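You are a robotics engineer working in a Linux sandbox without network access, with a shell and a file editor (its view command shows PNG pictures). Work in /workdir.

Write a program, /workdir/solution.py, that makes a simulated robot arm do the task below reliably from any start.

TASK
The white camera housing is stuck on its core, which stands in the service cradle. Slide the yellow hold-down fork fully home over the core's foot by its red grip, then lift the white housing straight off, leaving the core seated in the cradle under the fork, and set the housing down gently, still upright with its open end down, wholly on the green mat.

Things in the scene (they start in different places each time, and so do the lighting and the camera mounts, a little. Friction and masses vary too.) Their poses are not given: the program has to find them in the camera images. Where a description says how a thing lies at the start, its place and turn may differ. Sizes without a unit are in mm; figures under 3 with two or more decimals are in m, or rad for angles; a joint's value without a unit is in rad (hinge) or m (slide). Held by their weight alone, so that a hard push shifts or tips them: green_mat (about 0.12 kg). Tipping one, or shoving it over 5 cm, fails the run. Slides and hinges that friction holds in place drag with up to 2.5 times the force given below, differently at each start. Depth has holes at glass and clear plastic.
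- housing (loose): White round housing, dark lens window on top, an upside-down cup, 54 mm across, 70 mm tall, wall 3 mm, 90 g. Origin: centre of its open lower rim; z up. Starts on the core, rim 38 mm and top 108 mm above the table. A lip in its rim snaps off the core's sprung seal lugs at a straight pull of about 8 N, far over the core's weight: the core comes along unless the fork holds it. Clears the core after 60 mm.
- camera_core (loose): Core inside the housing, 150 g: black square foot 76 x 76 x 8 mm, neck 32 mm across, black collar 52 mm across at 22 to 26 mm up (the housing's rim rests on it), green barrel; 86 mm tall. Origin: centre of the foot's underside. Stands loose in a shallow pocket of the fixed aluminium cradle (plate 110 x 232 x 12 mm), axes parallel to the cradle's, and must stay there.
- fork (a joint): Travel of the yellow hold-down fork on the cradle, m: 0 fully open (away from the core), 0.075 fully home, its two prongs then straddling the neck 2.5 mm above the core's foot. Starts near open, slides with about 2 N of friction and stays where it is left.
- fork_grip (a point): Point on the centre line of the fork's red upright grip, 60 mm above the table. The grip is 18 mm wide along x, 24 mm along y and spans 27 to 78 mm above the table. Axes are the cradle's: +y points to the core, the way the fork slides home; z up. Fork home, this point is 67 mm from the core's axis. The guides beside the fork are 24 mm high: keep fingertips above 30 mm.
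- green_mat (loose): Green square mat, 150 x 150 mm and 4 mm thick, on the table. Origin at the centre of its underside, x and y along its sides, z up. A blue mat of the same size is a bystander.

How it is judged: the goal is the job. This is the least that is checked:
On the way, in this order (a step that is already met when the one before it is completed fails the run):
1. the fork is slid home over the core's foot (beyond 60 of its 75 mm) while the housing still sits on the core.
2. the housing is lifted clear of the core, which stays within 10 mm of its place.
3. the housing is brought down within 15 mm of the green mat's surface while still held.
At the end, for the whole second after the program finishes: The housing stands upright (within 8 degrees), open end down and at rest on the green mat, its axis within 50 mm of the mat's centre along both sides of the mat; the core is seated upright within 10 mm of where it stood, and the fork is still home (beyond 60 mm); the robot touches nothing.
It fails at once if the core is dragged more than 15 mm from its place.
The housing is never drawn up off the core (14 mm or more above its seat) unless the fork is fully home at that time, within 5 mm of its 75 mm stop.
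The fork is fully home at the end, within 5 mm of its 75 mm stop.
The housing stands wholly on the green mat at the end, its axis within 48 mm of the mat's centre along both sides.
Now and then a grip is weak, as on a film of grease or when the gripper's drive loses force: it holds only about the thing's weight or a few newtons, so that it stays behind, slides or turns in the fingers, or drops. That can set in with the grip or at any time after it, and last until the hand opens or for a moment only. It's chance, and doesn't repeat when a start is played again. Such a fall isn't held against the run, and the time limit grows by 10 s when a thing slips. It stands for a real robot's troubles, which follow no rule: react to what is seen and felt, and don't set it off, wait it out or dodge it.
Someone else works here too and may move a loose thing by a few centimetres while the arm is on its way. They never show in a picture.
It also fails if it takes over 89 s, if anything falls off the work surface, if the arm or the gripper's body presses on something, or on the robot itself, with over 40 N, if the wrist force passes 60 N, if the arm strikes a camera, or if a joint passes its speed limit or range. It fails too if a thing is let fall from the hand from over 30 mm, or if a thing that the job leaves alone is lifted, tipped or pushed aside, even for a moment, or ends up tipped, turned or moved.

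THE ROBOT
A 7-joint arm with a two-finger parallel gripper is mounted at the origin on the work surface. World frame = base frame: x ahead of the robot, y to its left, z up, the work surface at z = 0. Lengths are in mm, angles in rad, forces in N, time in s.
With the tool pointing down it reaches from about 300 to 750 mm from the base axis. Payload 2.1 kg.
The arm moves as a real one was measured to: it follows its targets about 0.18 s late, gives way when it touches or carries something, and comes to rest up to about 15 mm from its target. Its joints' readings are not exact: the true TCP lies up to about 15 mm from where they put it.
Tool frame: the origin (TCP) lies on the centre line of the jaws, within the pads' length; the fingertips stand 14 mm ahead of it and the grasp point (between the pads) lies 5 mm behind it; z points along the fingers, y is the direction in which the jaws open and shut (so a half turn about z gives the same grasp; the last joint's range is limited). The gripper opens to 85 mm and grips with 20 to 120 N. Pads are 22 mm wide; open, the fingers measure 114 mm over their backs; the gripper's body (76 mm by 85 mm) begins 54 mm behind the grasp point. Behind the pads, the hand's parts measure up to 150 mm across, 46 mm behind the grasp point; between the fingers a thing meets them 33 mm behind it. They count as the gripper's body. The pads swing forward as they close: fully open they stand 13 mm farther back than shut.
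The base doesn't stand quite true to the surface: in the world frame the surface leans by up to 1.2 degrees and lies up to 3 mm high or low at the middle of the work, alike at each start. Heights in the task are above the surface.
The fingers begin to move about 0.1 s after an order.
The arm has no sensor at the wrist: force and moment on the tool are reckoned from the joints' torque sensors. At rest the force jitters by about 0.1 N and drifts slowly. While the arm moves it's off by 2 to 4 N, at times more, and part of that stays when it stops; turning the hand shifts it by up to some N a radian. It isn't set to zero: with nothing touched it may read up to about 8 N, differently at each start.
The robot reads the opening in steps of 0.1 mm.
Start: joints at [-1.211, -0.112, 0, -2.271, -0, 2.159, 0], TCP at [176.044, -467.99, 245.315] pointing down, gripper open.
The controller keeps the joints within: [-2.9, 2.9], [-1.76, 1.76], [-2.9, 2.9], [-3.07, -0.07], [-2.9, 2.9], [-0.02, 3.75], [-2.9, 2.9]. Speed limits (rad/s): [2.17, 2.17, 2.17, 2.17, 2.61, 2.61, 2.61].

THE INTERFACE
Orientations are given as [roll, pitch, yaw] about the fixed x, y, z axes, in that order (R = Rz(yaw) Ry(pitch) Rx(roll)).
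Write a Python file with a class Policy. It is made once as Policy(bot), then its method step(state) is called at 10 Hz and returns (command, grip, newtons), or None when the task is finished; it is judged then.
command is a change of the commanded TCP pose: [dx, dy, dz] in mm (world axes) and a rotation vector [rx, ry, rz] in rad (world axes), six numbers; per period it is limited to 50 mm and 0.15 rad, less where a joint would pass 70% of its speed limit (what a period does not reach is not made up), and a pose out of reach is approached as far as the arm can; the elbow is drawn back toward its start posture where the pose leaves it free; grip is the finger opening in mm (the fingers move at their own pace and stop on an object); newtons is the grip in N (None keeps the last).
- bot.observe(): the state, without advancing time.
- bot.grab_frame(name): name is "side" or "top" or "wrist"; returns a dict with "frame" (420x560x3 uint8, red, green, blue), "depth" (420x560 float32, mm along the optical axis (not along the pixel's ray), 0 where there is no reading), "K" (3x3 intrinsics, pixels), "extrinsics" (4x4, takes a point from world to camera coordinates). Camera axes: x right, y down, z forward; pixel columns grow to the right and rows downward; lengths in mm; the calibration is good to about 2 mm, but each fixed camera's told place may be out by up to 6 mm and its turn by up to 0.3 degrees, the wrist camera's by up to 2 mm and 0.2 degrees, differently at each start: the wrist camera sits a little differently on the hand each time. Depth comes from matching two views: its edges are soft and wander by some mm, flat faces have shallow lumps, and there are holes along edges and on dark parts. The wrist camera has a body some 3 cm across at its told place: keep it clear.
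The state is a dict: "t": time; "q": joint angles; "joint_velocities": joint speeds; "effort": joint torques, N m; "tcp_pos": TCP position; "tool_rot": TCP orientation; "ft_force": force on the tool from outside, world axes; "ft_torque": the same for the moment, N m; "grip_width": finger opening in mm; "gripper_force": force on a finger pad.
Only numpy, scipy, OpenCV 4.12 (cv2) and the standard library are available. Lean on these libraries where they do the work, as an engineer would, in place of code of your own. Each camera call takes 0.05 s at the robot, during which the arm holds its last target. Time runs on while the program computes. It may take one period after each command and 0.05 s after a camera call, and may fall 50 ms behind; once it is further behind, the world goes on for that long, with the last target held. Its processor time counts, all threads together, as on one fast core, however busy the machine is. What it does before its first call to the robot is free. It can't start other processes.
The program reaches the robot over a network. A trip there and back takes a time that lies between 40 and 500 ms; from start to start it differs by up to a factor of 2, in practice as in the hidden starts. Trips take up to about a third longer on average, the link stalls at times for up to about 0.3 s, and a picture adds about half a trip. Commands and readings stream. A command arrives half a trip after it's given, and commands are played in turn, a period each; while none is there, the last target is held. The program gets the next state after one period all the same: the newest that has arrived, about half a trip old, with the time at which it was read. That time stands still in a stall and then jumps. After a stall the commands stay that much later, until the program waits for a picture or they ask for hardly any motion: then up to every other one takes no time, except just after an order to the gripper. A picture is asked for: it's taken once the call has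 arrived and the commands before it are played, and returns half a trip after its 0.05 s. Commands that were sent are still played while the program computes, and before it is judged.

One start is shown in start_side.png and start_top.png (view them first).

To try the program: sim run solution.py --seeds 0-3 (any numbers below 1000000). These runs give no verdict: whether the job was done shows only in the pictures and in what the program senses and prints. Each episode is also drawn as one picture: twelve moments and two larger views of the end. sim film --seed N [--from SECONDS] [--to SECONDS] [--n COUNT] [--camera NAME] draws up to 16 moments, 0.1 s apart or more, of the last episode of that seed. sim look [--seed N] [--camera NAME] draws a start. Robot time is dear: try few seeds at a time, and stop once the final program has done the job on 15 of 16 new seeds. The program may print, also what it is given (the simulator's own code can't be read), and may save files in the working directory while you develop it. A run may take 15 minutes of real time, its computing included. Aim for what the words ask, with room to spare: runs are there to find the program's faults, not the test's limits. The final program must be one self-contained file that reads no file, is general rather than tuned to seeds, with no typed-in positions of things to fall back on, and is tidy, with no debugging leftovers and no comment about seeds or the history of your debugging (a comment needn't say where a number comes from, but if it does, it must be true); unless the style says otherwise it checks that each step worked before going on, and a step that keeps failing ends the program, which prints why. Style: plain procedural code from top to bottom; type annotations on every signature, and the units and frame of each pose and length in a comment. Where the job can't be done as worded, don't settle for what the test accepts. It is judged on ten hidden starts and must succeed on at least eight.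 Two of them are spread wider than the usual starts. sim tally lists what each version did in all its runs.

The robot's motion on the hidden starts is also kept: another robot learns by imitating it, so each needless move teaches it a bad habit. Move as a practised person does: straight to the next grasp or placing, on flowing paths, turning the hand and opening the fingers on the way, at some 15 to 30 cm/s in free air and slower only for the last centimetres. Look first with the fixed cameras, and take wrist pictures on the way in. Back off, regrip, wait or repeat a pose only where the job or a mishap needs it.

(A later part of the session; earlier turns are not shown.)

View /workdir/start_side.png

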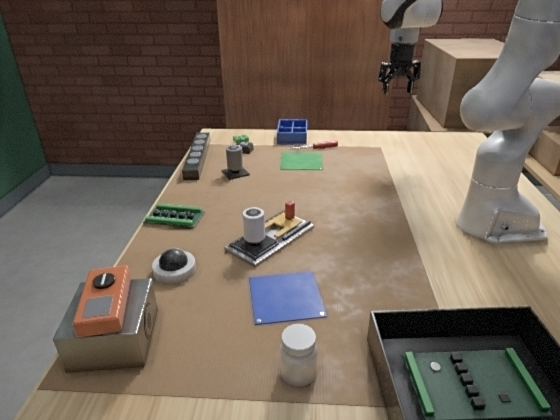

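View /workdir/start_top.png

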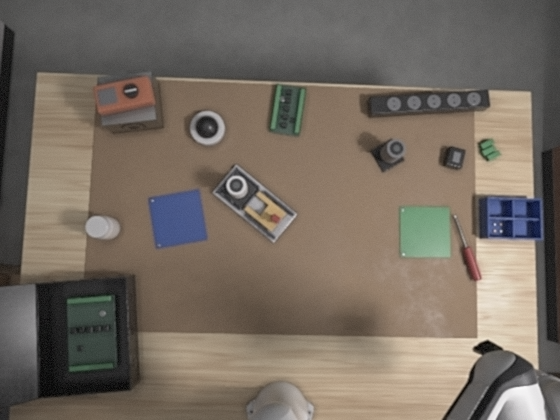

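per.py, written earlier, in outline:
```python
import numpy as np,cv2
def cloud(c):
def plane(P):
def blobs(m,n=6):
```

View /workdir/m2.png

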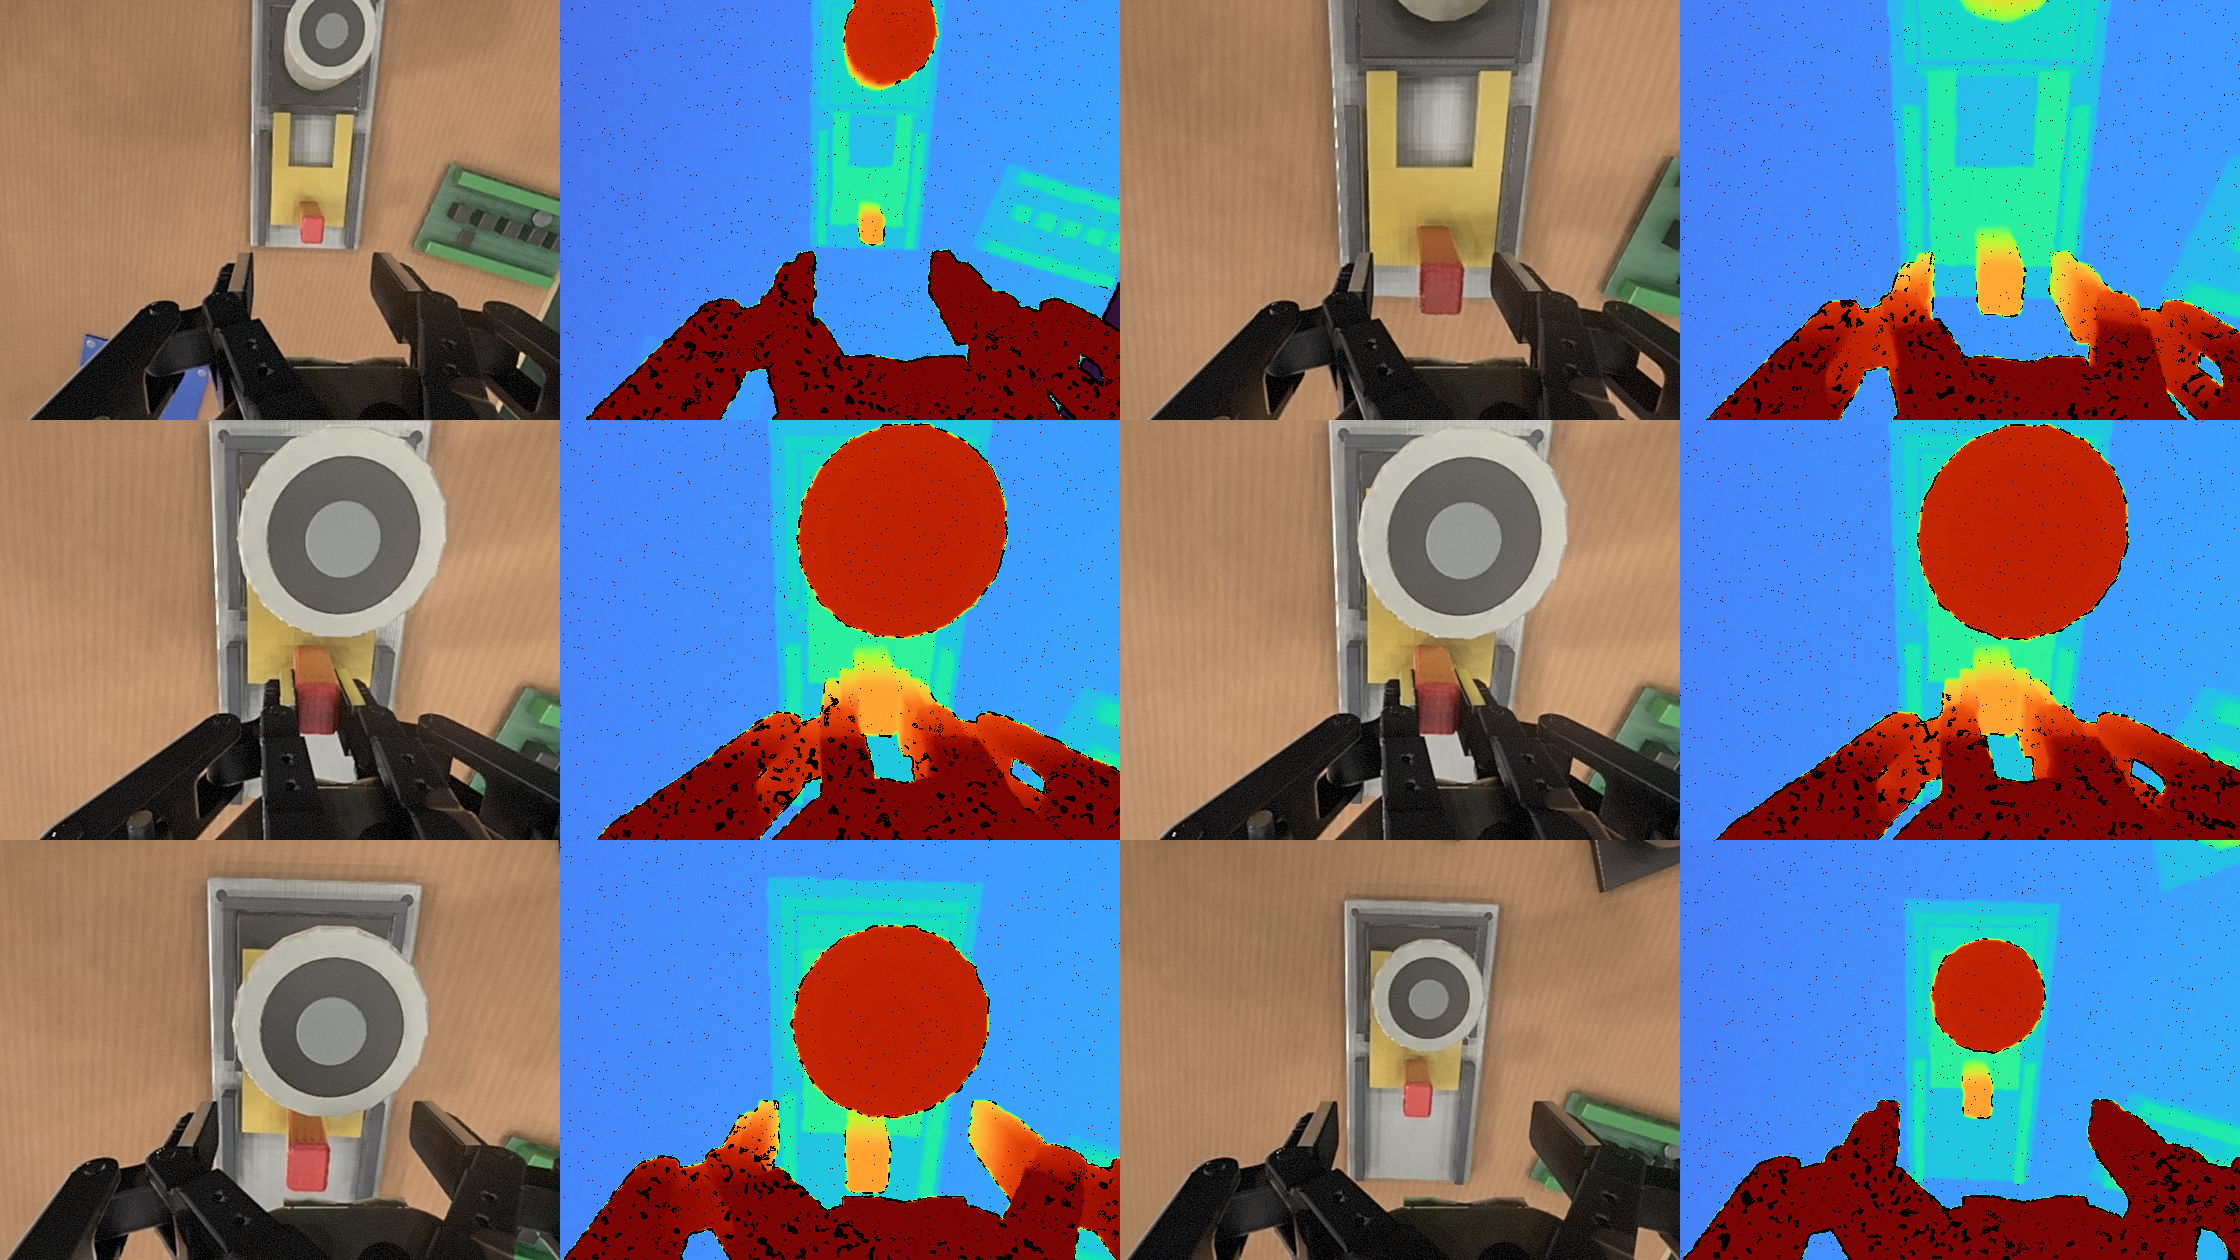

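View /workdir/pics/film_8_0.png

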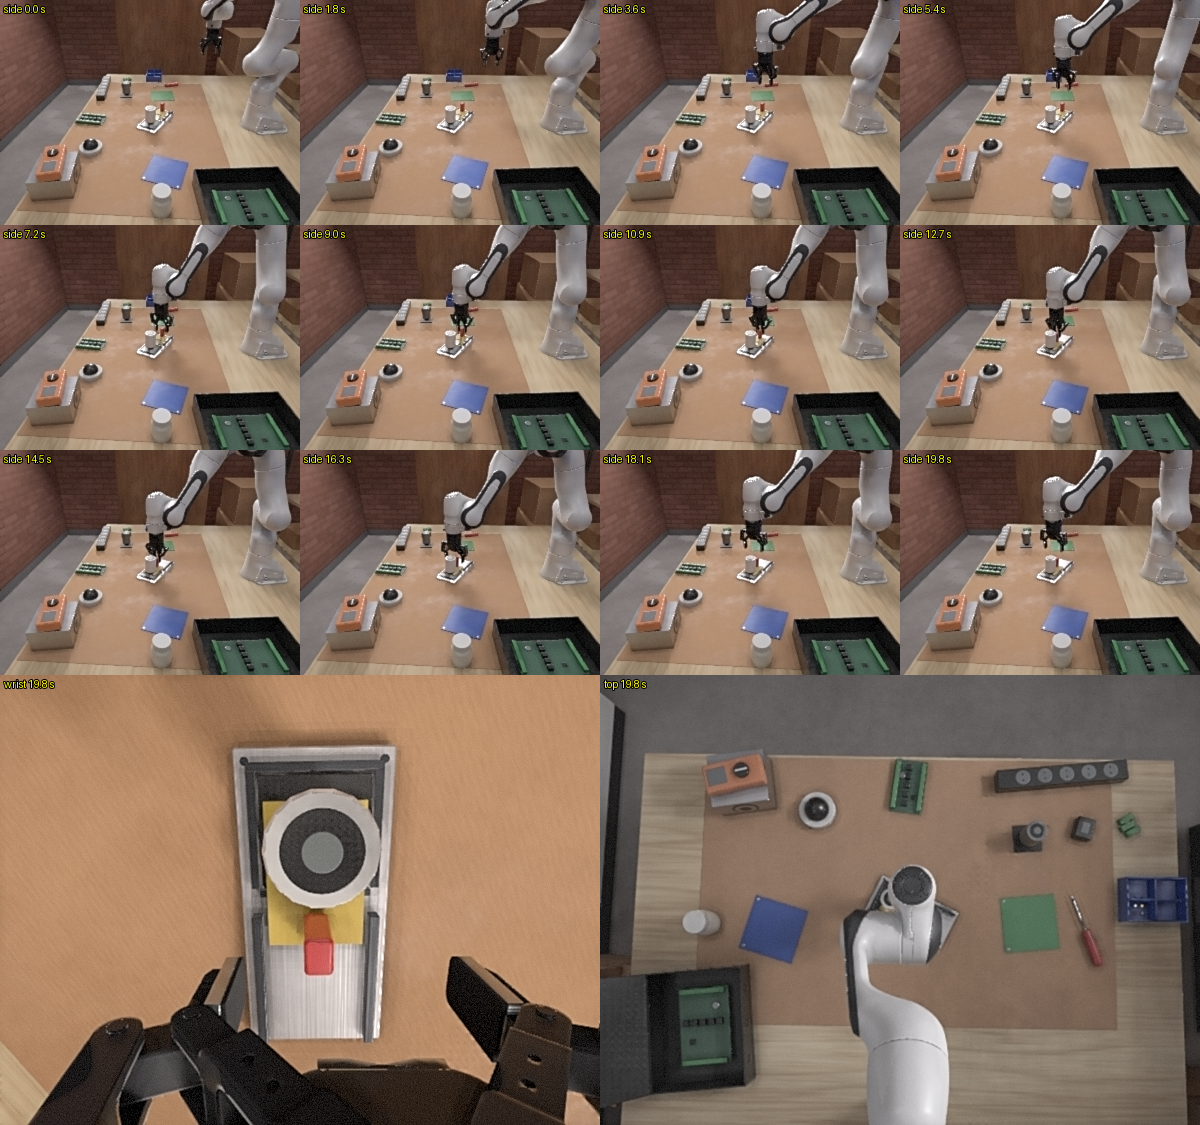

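```bash
cd /workdir; cat > v3.py <<'E'
import pickle,glob,sys
from per import *
from scipy.spatial.transform import Rotation as R
np.set_printoptions(precision=1,suppress=True,linewidth=200,floatmode='fixed')
for f in sorted(glob.glob('d/e*.pkl')):
  log,pics=pickle.load(open(f,'rb'))
  for tag,n,c,st in pics:
    P=cloud(c);pl=plane(P);h=P[...,2]-P[...,:2]@pl[:2]-pl[2]
    H,S,V=cv2.cvtColor(c['frame'],cv2.COLOR_RGB2HSV).astype(int).transpose(2,0,1)
    if n!='wrist': print(n,pl*1000);continue
    k=((H<8)|(H>170))&(S>90)&(V>50)&(h>73)&(h<90);b=max(blobs(k),key=np.sum);rc=cv2.minAreaRect(P[b][:,:2].astype('f4'))
    s=f"{tag:6} pl {pl*[1000,1000,1]} g {P[b].mean(0)} {np.array(rc[0])} {np.array(rc[1])} {np.median(h[b]):.1f} {np.median(H[b])} {np.median(S[b])}"
    bs=[b for b in blobs((h>103)&(h<115)&(V>45),500)]
    if bs:
        b=max(bs,key=np.sum);cc,r=cv2.minEnclosingCircle(P[b][:,:2].astype('f4'));s+=f" H {np.array(cc)} r{r:.1f} {np.median(h[b]):.1f} z{np.median(P[b][:,2]):.1f} d {np.linalg.norm(np.subtract(cc,rc[0])):.1f}"
    print(s, st['tcp_pos'])
E
python3 v3.py; python3 v2.py 1 1 | awk 'NR>20 && NR%2==0'
```

```text
top [    1.3    19.5 -3397.7]
hover  pl [22.1 -7.1 -6.9] g [671.3 -21.5  84.3] [672.1 -22.0] [17.1 22.8] 76.4 2.0 143.0 H [652.6 109.4] r27.0 107.8 z114.5 d 132.8 [654.0  -0.2 196.5]
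hold   pl [22.5 -7.1 -7.1] g [671.2 -21.3  84.4] [671.4 -22.3] [16.4 23.8] 76.4 2.0 144.0 H [653.1 109.4] r26.6 107.9 z114.7 d 132.9 [658.7  -6.6 194.2]
corr   pl [21.9 -5.5 -6.6] g [669.3 -17.2  84.4] [669.7 -18.8] [17.1 24.5] 76.4 2.0 142.0 [670.4 -21.3  71.6]
push   pl [23.3 -2.8 -6.2] g [660.8  49.3  85.5] [661.0  47.2] [18.2 24.3] 76.5 2.0 140.0 H [650.9 113.8] r26.9 107.8 z116.5 d 67.3 [662.9  45.2  72.9]
push2  pl [23.3 -2.7 -6.2] g [660.7  49.7  85.6] [661.0  47.5] [18.1 25.1] 76.5 2.0 140.0 H [650.9 113.7] r27.0 107.8 z116.5 d 67.0 [662.9  45.5  73.0]
open   pl [23.5 -2.4 -6.0] g [660.2  49.2  85.7] [661.1  47.3] [17.0 24.8] 76.4 1.0 148.0 H [650.9 113.1] r27.1 107.8 z116.9 d 66.7 [663.0  63.3  73.0]
up     pl [23.7 -3.7 -6.1] g [661.5  46.9  85.7] [661.7  45.7] [16.0 24.3] 76.4 1.0 145.0 H [651.8 111.9] r26.5 107.8 z116.7 d 66.9 [663.5  62.9 139.6]
side [  -0.4   14.6 1290.6]
top [    1.2    19.4 -3373.5]
top [  -1.5   14.5 4798.7]
hover  pl [13.9 -5.6 -0.2] g [484.4 -86.5  83.0] [484.8 -87.5] [22.3 16.4] 76.0 1.0 147.0 H [541.4  28.3] r25.9 107.3 z114.5 d 128.9 [468.7 -73.0 203.3]
hold   pl [14.8 -4.8 -0.5] g [484.7 -86.2  83.2] [484.7 -87.2] [23.0 16.0] 76.2 1.0 146.0 H [542.3  30.2] r26.3 107.4 z114.8 d 130.8 [470.1 -73.5 203.3]
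corr   pl [16.0 -0.1 -1.3] g [484.9 -81.6  82.5] [484.5 -83.2] [25.4 17.1] 76.2 1.0 141.0 H [447.6 -73.6] r19.7 107.1 z112.9 d 38.1 [487.0 -88.8  67.0]
push   pl [18.5  2.3 -1.7] g [514.5 -21.9  84.0] [513.6 -23.8] [24.6 18.4] 76.2 1.0 138.0 H [542.3  35.9] r26.9 107.4 z115.8 d 66.3 [511.5 -27.1  68.5]
push2  pl [18.8  2.3 -1.9] g [514.7 -21.8  84.0] [513.8 -23.6] [24.6 18.4] 76.2 1.0 137.0 H [542.4  36.1] r26.8 107.4 z115.9 d 66.3 [511.6 -27.0  68.5]
open   pl [18.4  2.7 -1.6] g [514.1 -21.8  83.7] [513.7 -23.8] [24.7 17.1] 76.2 1.0 138.0 H [542.1  35.7] r26.9 107.4 z115.8 d 65.9 [524.5 -12.0  71.5]
up     pl [18.2  0.5 -1.5] g [514.7 -24.0  83.9] [514.2 -25.0] [22.8 16.4] 76.1 1.0 145.0 H [543.1  34.6] r26.3 107.4 z115.9 d 66.2 [528.7 -13.5 136.4]
side [ -1.7  15.2 556.7]
top [  -1.0   14.8 4568.5]
hover   2.33 [465.5 -91.8 204.7] [ 394.6 -183.7  217.8] [-71.0 -91.8  13.1] [-0.3  0.8 13.4] [ 3.5  1.2 -5.0] 55.0 0
hover   2.56 [476.1 -78.1 203.2] [ 419.1 -141.3  211.8] [-57.0 -63.2   8.6] [-0.8  0.6  9.6] [ 3.9  1.1 -4.3] 55.0 0
hold    2.73 [477.5 -76.2 203.0] [ 439.5 -110.6  208.5] [-38.0 -34.4   5.5] [-0.4  0.1  6.1] [ 4.0  0.4 -4.6] 55.0 0
hold    3.34 [477.5 -76.2 203.0] [470.0 -72.8 202.7] [-7.5  3.5 -0.3] [0.5 0.2 0.7] [ 3.3  0.5 -3.7] 55.0 0
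hold    3.58 [477.5 -76.2 203.0] [470.1 -74.0 203.0] [-7.4  2.2 -0.0] [0.6 0.1 0.5] [ 2.6  1.2 -3.8] 55.0 0
hold    3.78 [477.5 -76.2 203.0] [470.2 -74.0 203.3] [-7.3  2.3  0.3] [0.6 0.1 0.5] [ 3.0  0.6 -4.6] 55.0 0
hold    3.96 [477.5 -76.2 203.0] [470.2 -73.8 203.4] [-7.3  2.4  0.4] [0.6 0.1 0.5] [ 3.0  0.6 -4.2] 55.0 0
down    4.17 [477.8 -76.5 200.4] [470.1 -73.7 203.4] [-7.6  2.8  3.1] [0.6 0.1 0.5] [ 2.9  1.2 -4.4] 55.0 0
down    4.82 [479.8 -78.2 182.0] [470.1 -73.2 203.2] [-9.7  4.9 21.2] [0.7 0.1 0.5] [ 3.2  0.7 -4.6] 55.0 0
down    5.03 [483.1 -80.9 152.5] [470.2 -73.4 202.7] [-12.8   7.5  50.2] [0.7 0.1 0.5] [ 2.7  0.6 -4.2] 55.0 0
down    5.21 [486.7 -83.9 119.2] [472.8 -74.6 196.8] [-13.9   9.4  77.6] [0.6 0.0 0.5] [ 3.0  0.5 -2.8] 55.0 0
down    5.41 [490.0 -86.6  89.7] [478.6 -77.5 176.3] [-11.3   9.2  86.6] [ 0.7 -0.0  0.5] [ 4.1  0.4 -2.6] 55.0 0
down    5.62 [492.0 -88.3  71.3] [483.2 -81.0 144.1] [-8.7  7.4 72.7] [0.8 0.2 0.5] [ 3.2  0.2 -3.5] 55.0 0
down    5.82 [492.3 -88.6  68.7] [486.3 -83.5 113.5] [-6.0  5.0 44.8] [0.9 0.3 0.5] [ 3.7  1.0 -3.7] 55.0 0
down    6.02 [492.3 -88.6  68.7] [487.9 -85.5  86.7] [-4.4  3.1 18.0] [0.9 0.4 0.4] [ 3.3  1.2 -4.4] 55.0 0
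down    6.22 [492.3 -88.6  68.7] [487.6 -85.9  70.3] [-4.7  2.6  1.6] [1.1 0.5 0.4] [ 4.1 -0.8 -5.1] 55.0 0
down    6.41 [492.3 -88.6  68.7] [487.8 -85.9  68.4] [-4.5  2.6 -0.3] [0.9 0.5 0.5] [ 4.4  0.9 -3.7] 55.0 0
down    6.62 [492.3 -88.6  68.7] [487.9 -86.0  68.2] [-4.4  2.5 -0.5] [0.8 0.5 0.5] [ 3.7  1.1 -3.2] 55.0 0
corr    6.80 [491.5 -88.5  69.0] [487.8 -86.4  68.1] [-3.7  2.1 -0.9] [0.7 0.5 0.6] [ 3.2  1.7 -3.8] 55.0 0
corr    6.97 [489.3 -88.2  69.8] [487.8 -86.8  67.9] [-1.6  1.5 -1.9] [0.5 0.5 0.6] [ 3.2  1.8 -3.6] 55.0 0
corr    7.22 [489.3 -88.2  69.8] [487.7 -87.1  67.7] [-1.7  1.1 -2.0] [0.4 0.6 0.6] [ 3.5  2.0 -3.9] 55.0 0
corr    7.42 [489.3 -88.2  69.8] [487.5 -87.5  67.6] [-1.8  0.7 -2.2] [0.3 0.6 0.6] [ 3.9  0.7 -4.5] 55.0 0
corr    7.62 [489.3 -88.2  69.8] [487.4 -87.9  67.4] [-1.9  0.4 -2.3] [0.2 0.6 0.6] [ 5.2  1.5 -4.7] 55.0 0
corr    7.81 [489.3 -88.2  69.8] [487.3 -88.1  67.3] [-2.0  0.1 -2.5] [0.1 0.7 0.7] [ 5.5  1.6 -4.7] 55.0 0
corr    8.02 [489.3 -88.2  69.8] [487.2 -88.3  67.2] [-2.2 -0.1 -2.6] [-0.0  0.7  0.7] [ 5.3  1.3 -3.9] 55.0 0
close   8.64 [489.3 -88.2  69.8] [487.0 -88.8  67.0] [-2.3 -0.6 -2.8] [-0.2  0.8  0.7] [ 4.3  1.0 -3.4] 55.0 0
close   8.85 [489.3 -88.2  69.8] [487.0 -88.9  67.0] [-2.3 -0.7 -2.8] [-0.2  0.8  0.7] [ 4.6  1.1 -3.5] 54.5 0
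close   9.03 [489.3 -88.2  69.8] [487.0 -89.0  67.0] [-2.4 -0.8 -2.8] [-0.3  0.8  0.7] [-1.0  3.8  5.7] 28.1 7
close   9.25 [489.3 -88.2  69.8] [482.5 -86.7  67.2] [-6.8  1.5 -2.5] [-0.2  1.4  0.8] [-2.0  1.9 -1.0] 17.8 44
close   9.45 [489.3 -88.2  69.8] [482.5 -86.7  67.2] [-6.8  1.5 -2.5] [-0.2  1.4  0.8] [-1.9  2.2 -0.5] 17.8 43
close   9.64 [489.3 -88.2  69.8] [482.5 -86.7  67.2] [-6.8  1.5 -2.5] [-0.3  1.4  0.8] [-1.7  1.8 -0.5] 17.8 43
push    9.84 [491.2 -84.5  69.8] [482.5 -86.7  67.2] [-8.7 -2.2 -2.5] [-0.3  1.4  0.9] [-1.8  1.4 -0.2] 17.8 43
push    9.98 [496.2 -75.0  69.8] [482.5 -86.7  67.2] [-13.7 -11.7  -2.5] [-0.3  1.4  0.8] [-1.9  1.2 -0.1] 17.8 43
push   10.22 [503.1 -61.7  69.8] [482.5 -86.7  67.2] [-20.6 -25.0  -2.5] [-0.4  1.4  0.8] [-2.3  0.0 -0.0] 17.8 43
push   10.43 [510.9 -46.7  69.8] [483.0 -85.6  67.3] [-27.9 -38.8  -2.5] [-0.4  1.4  1.0] [-0.8 -2.3 -3.9] 17.8 41
push   10.65 [518.4 -32.4  69.8] [486.6 -77.8  67.5] [-31.8 -45.5  -2.2] [-0.5  0.9  1.2] [ 2.4 -4.2 -7.1] 17.7 39
push   10.82 [524.5 -20.6  69.8] [492.0 -66.8  67.7] [-32.4 -46.1  -2.0] [-0.5  0.7  1.2] [ 0.9 -3.8 -5.7] 17.5 39
push   11.04 [528.1 -13.8  69.8] [500.0 -50.5  68.0] [-28.0 -36.7  -1.7] [-0.6  0.4  1.1] [ 0.6 -3.6 -4.7] 17.5 39
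push   11.21 [528.6 -12.8  69.8] [505.6 -39.1  68.2] [-22.9 -26.3  -1.5] [-0.6  0.3  1.1] [ 0.6 -2.7 -5.0] 17.5 39
push   11.40 [528.6 -12.8  69.8] [510.8 -28.5  68.4] [-17.8 -15.7  -1.4] [-0.5  0.4  1.1] [ 0.4 -2.5 -4.4] 17.5 39
push   11.64 [528.6 -12.8  69.8] [511.5 -27.1  68.5] [-17.1 -14.3  -1.3] [-0.6  0.6  1.1] [-2.1 -5.2 -4.0] 17.5 43
push   11.83 [528.6 -12.8  69.8] [511.5 -27.1  68.5] [-17.1 -14.3  -1.3] [-0.6  0.6  1.1] [-1.6 -5.2 -4.2] 17.5 43
push   12.04 [528.6 -12.8  69.8] [511.5 -27.1  68.5] [-17.0 -14.3  -1.3] [-0.6  0.7  1.1] [-1.4 -5.3 -4.2] 17.5 43
push2  12.25 [528.9 -12.1  69.8] [511.5 -27.1  68.5] [-17.4 -15.0  -1.3] [-0.7  0.7  1.1] [-1.4 -5.0 -4.1] 17.5 42
push2  12.85 [531.0  -8.2  69.8] [511.5 -27.1  68.5] [-19.4 -18.9  -1.3] [-0.8  0.7  1.2] [-1.4 -4.6 -3.9] 17.5 42
push2  13.06 [532.3  -5.7  69.8] [511.5 -27.1  68.5] [-20.7 -21.4  -1.3] [-0.8  0.7  1.2] [-1.2 -5.1 -4.2] 17.5 42
push2  13.25 [532.3  -5.7  69.8] [511.6 -27.0  68.5] [-20.7 -21.3  -1.3] [-0.8  0.8  1.2] [-2.7 -7.0 -3.9] 17.5 42
push2  13.47 [532.3  -5.7  69.8] [511.6 -27.0  68.5] [-20.6 -21.3  -1.2] [-0.9  0.9  1.2] [-4.7 -7.9 -3.6] 17.5 44
push2  13.65 [532.3  -5.7  69.8] [511.6 -27.0  68.5] [-20.6 -21.3  -1.2] [-0.9  1.0  1.2] [-4.7 -8.0 -3.5] 17.5 44
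push2  13.87 [532.3  -5.7  69.8] [511.6 -27.0  68.5] [-20.6 -21.3  -1.2] [-1.0  1.0  1.2] [-4.5 -8.0 -3.2] 17.5 44
open   14.43 [532.0  -6.2  69.8] [511.6 -27.0  68.5] [-20.4 -20.7  -1.2] [-1.1  1.0  1.3] [-4.7 -8.1 -3.4] 17.5 44
open   14.59 [531.3  -7.5  69.8] [511.6 -27.0  68.5] [-19.7 -19.4  -1.2] [-1.1  1.0  1.3] [-4.8 -7.7 -3.4] 17.5 44
open   14.83 [530.4  -9.3  69.8] [521.0 -15.6  71.4] [-9.5 -6.3  1.7] [-0.7  0.3  1.2] [ 4.3 -0.1 -3.5] 43.2 0
open   15.03 [529.5 -11.0  69.8] [524.8  -8.5  72.1] [-4.7  2.5  2.3] [-0.5  0.0  1.3] [ 3.6  0.8 -3.9] 72.3 0
open   15.25 [528.8 -12.3  69.8] [524.6  -8.4  71.5] [-4.3  3.8  1.8] [-0.5  0.1  1.2] [ 3.1  0.0 -3.2] 85.0 0
open   15.43 [528.6 -12.8  69.8] [524.6  -9.2  71.5] [-4.0  3.6  1.8] [-0.5  0.1  1.1] [ 3.3 -0.2 -4.5] 85.0 0
up     16.06 [528.6 -12.8  80.7] [524.5 -12.1  71.5] [-4.1  0.7 -9.2] [-0.5  0.1  0.8] [ 4.1  1.9 -4.6] 85.0 0
up     16.26 [528.6 -12.8 104.8] [524.5 -12.1  71.5] [ -4.1   0.7 -33.3] [-0.5  0.1  0.8] [ 4.0  2.1 -4.4] 85.0 0
up     16.40 [528.6 -12.8 128.8] [524.6 -12.1  71.6] [ -4.0   0.7 -57.2] [-0.5  0.1  0.8] [ 3.3  1.6 -4.9] 85.0 0
up     16.65 [528.6 -12.8 139.8] [527.9 -12.4  81.7] [ -0.6   0.4 -58.1] [-0.5 -0.1  0.7] [ 4.1  1.3 -5.4] 85.0 0
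up     16.86 [528.6 -12.8 139.8] [529.6 -12.9 104.4] [  1.0  -0.1 -35.3] [-0.6 -0.2  0.6] [ 4.5  1.0 -4.9] 85.0 0
up     17.02 [528.6 -12.8 139.8] [530.0 -13.3 124.0] [  1.4  -0.5 -15.8] [-0.7 -0.3  0.6] [ 3.6  1.5 -3.3] 85.0 0
up     17.25 [528.6 -12.8 139.8] [529.1 -13.5 136.5] [ 0.5 -0.7 -3.3] [-0.7 -0.4  0.5] [ 3.2  0.2 -4.5] 85.0 0
```

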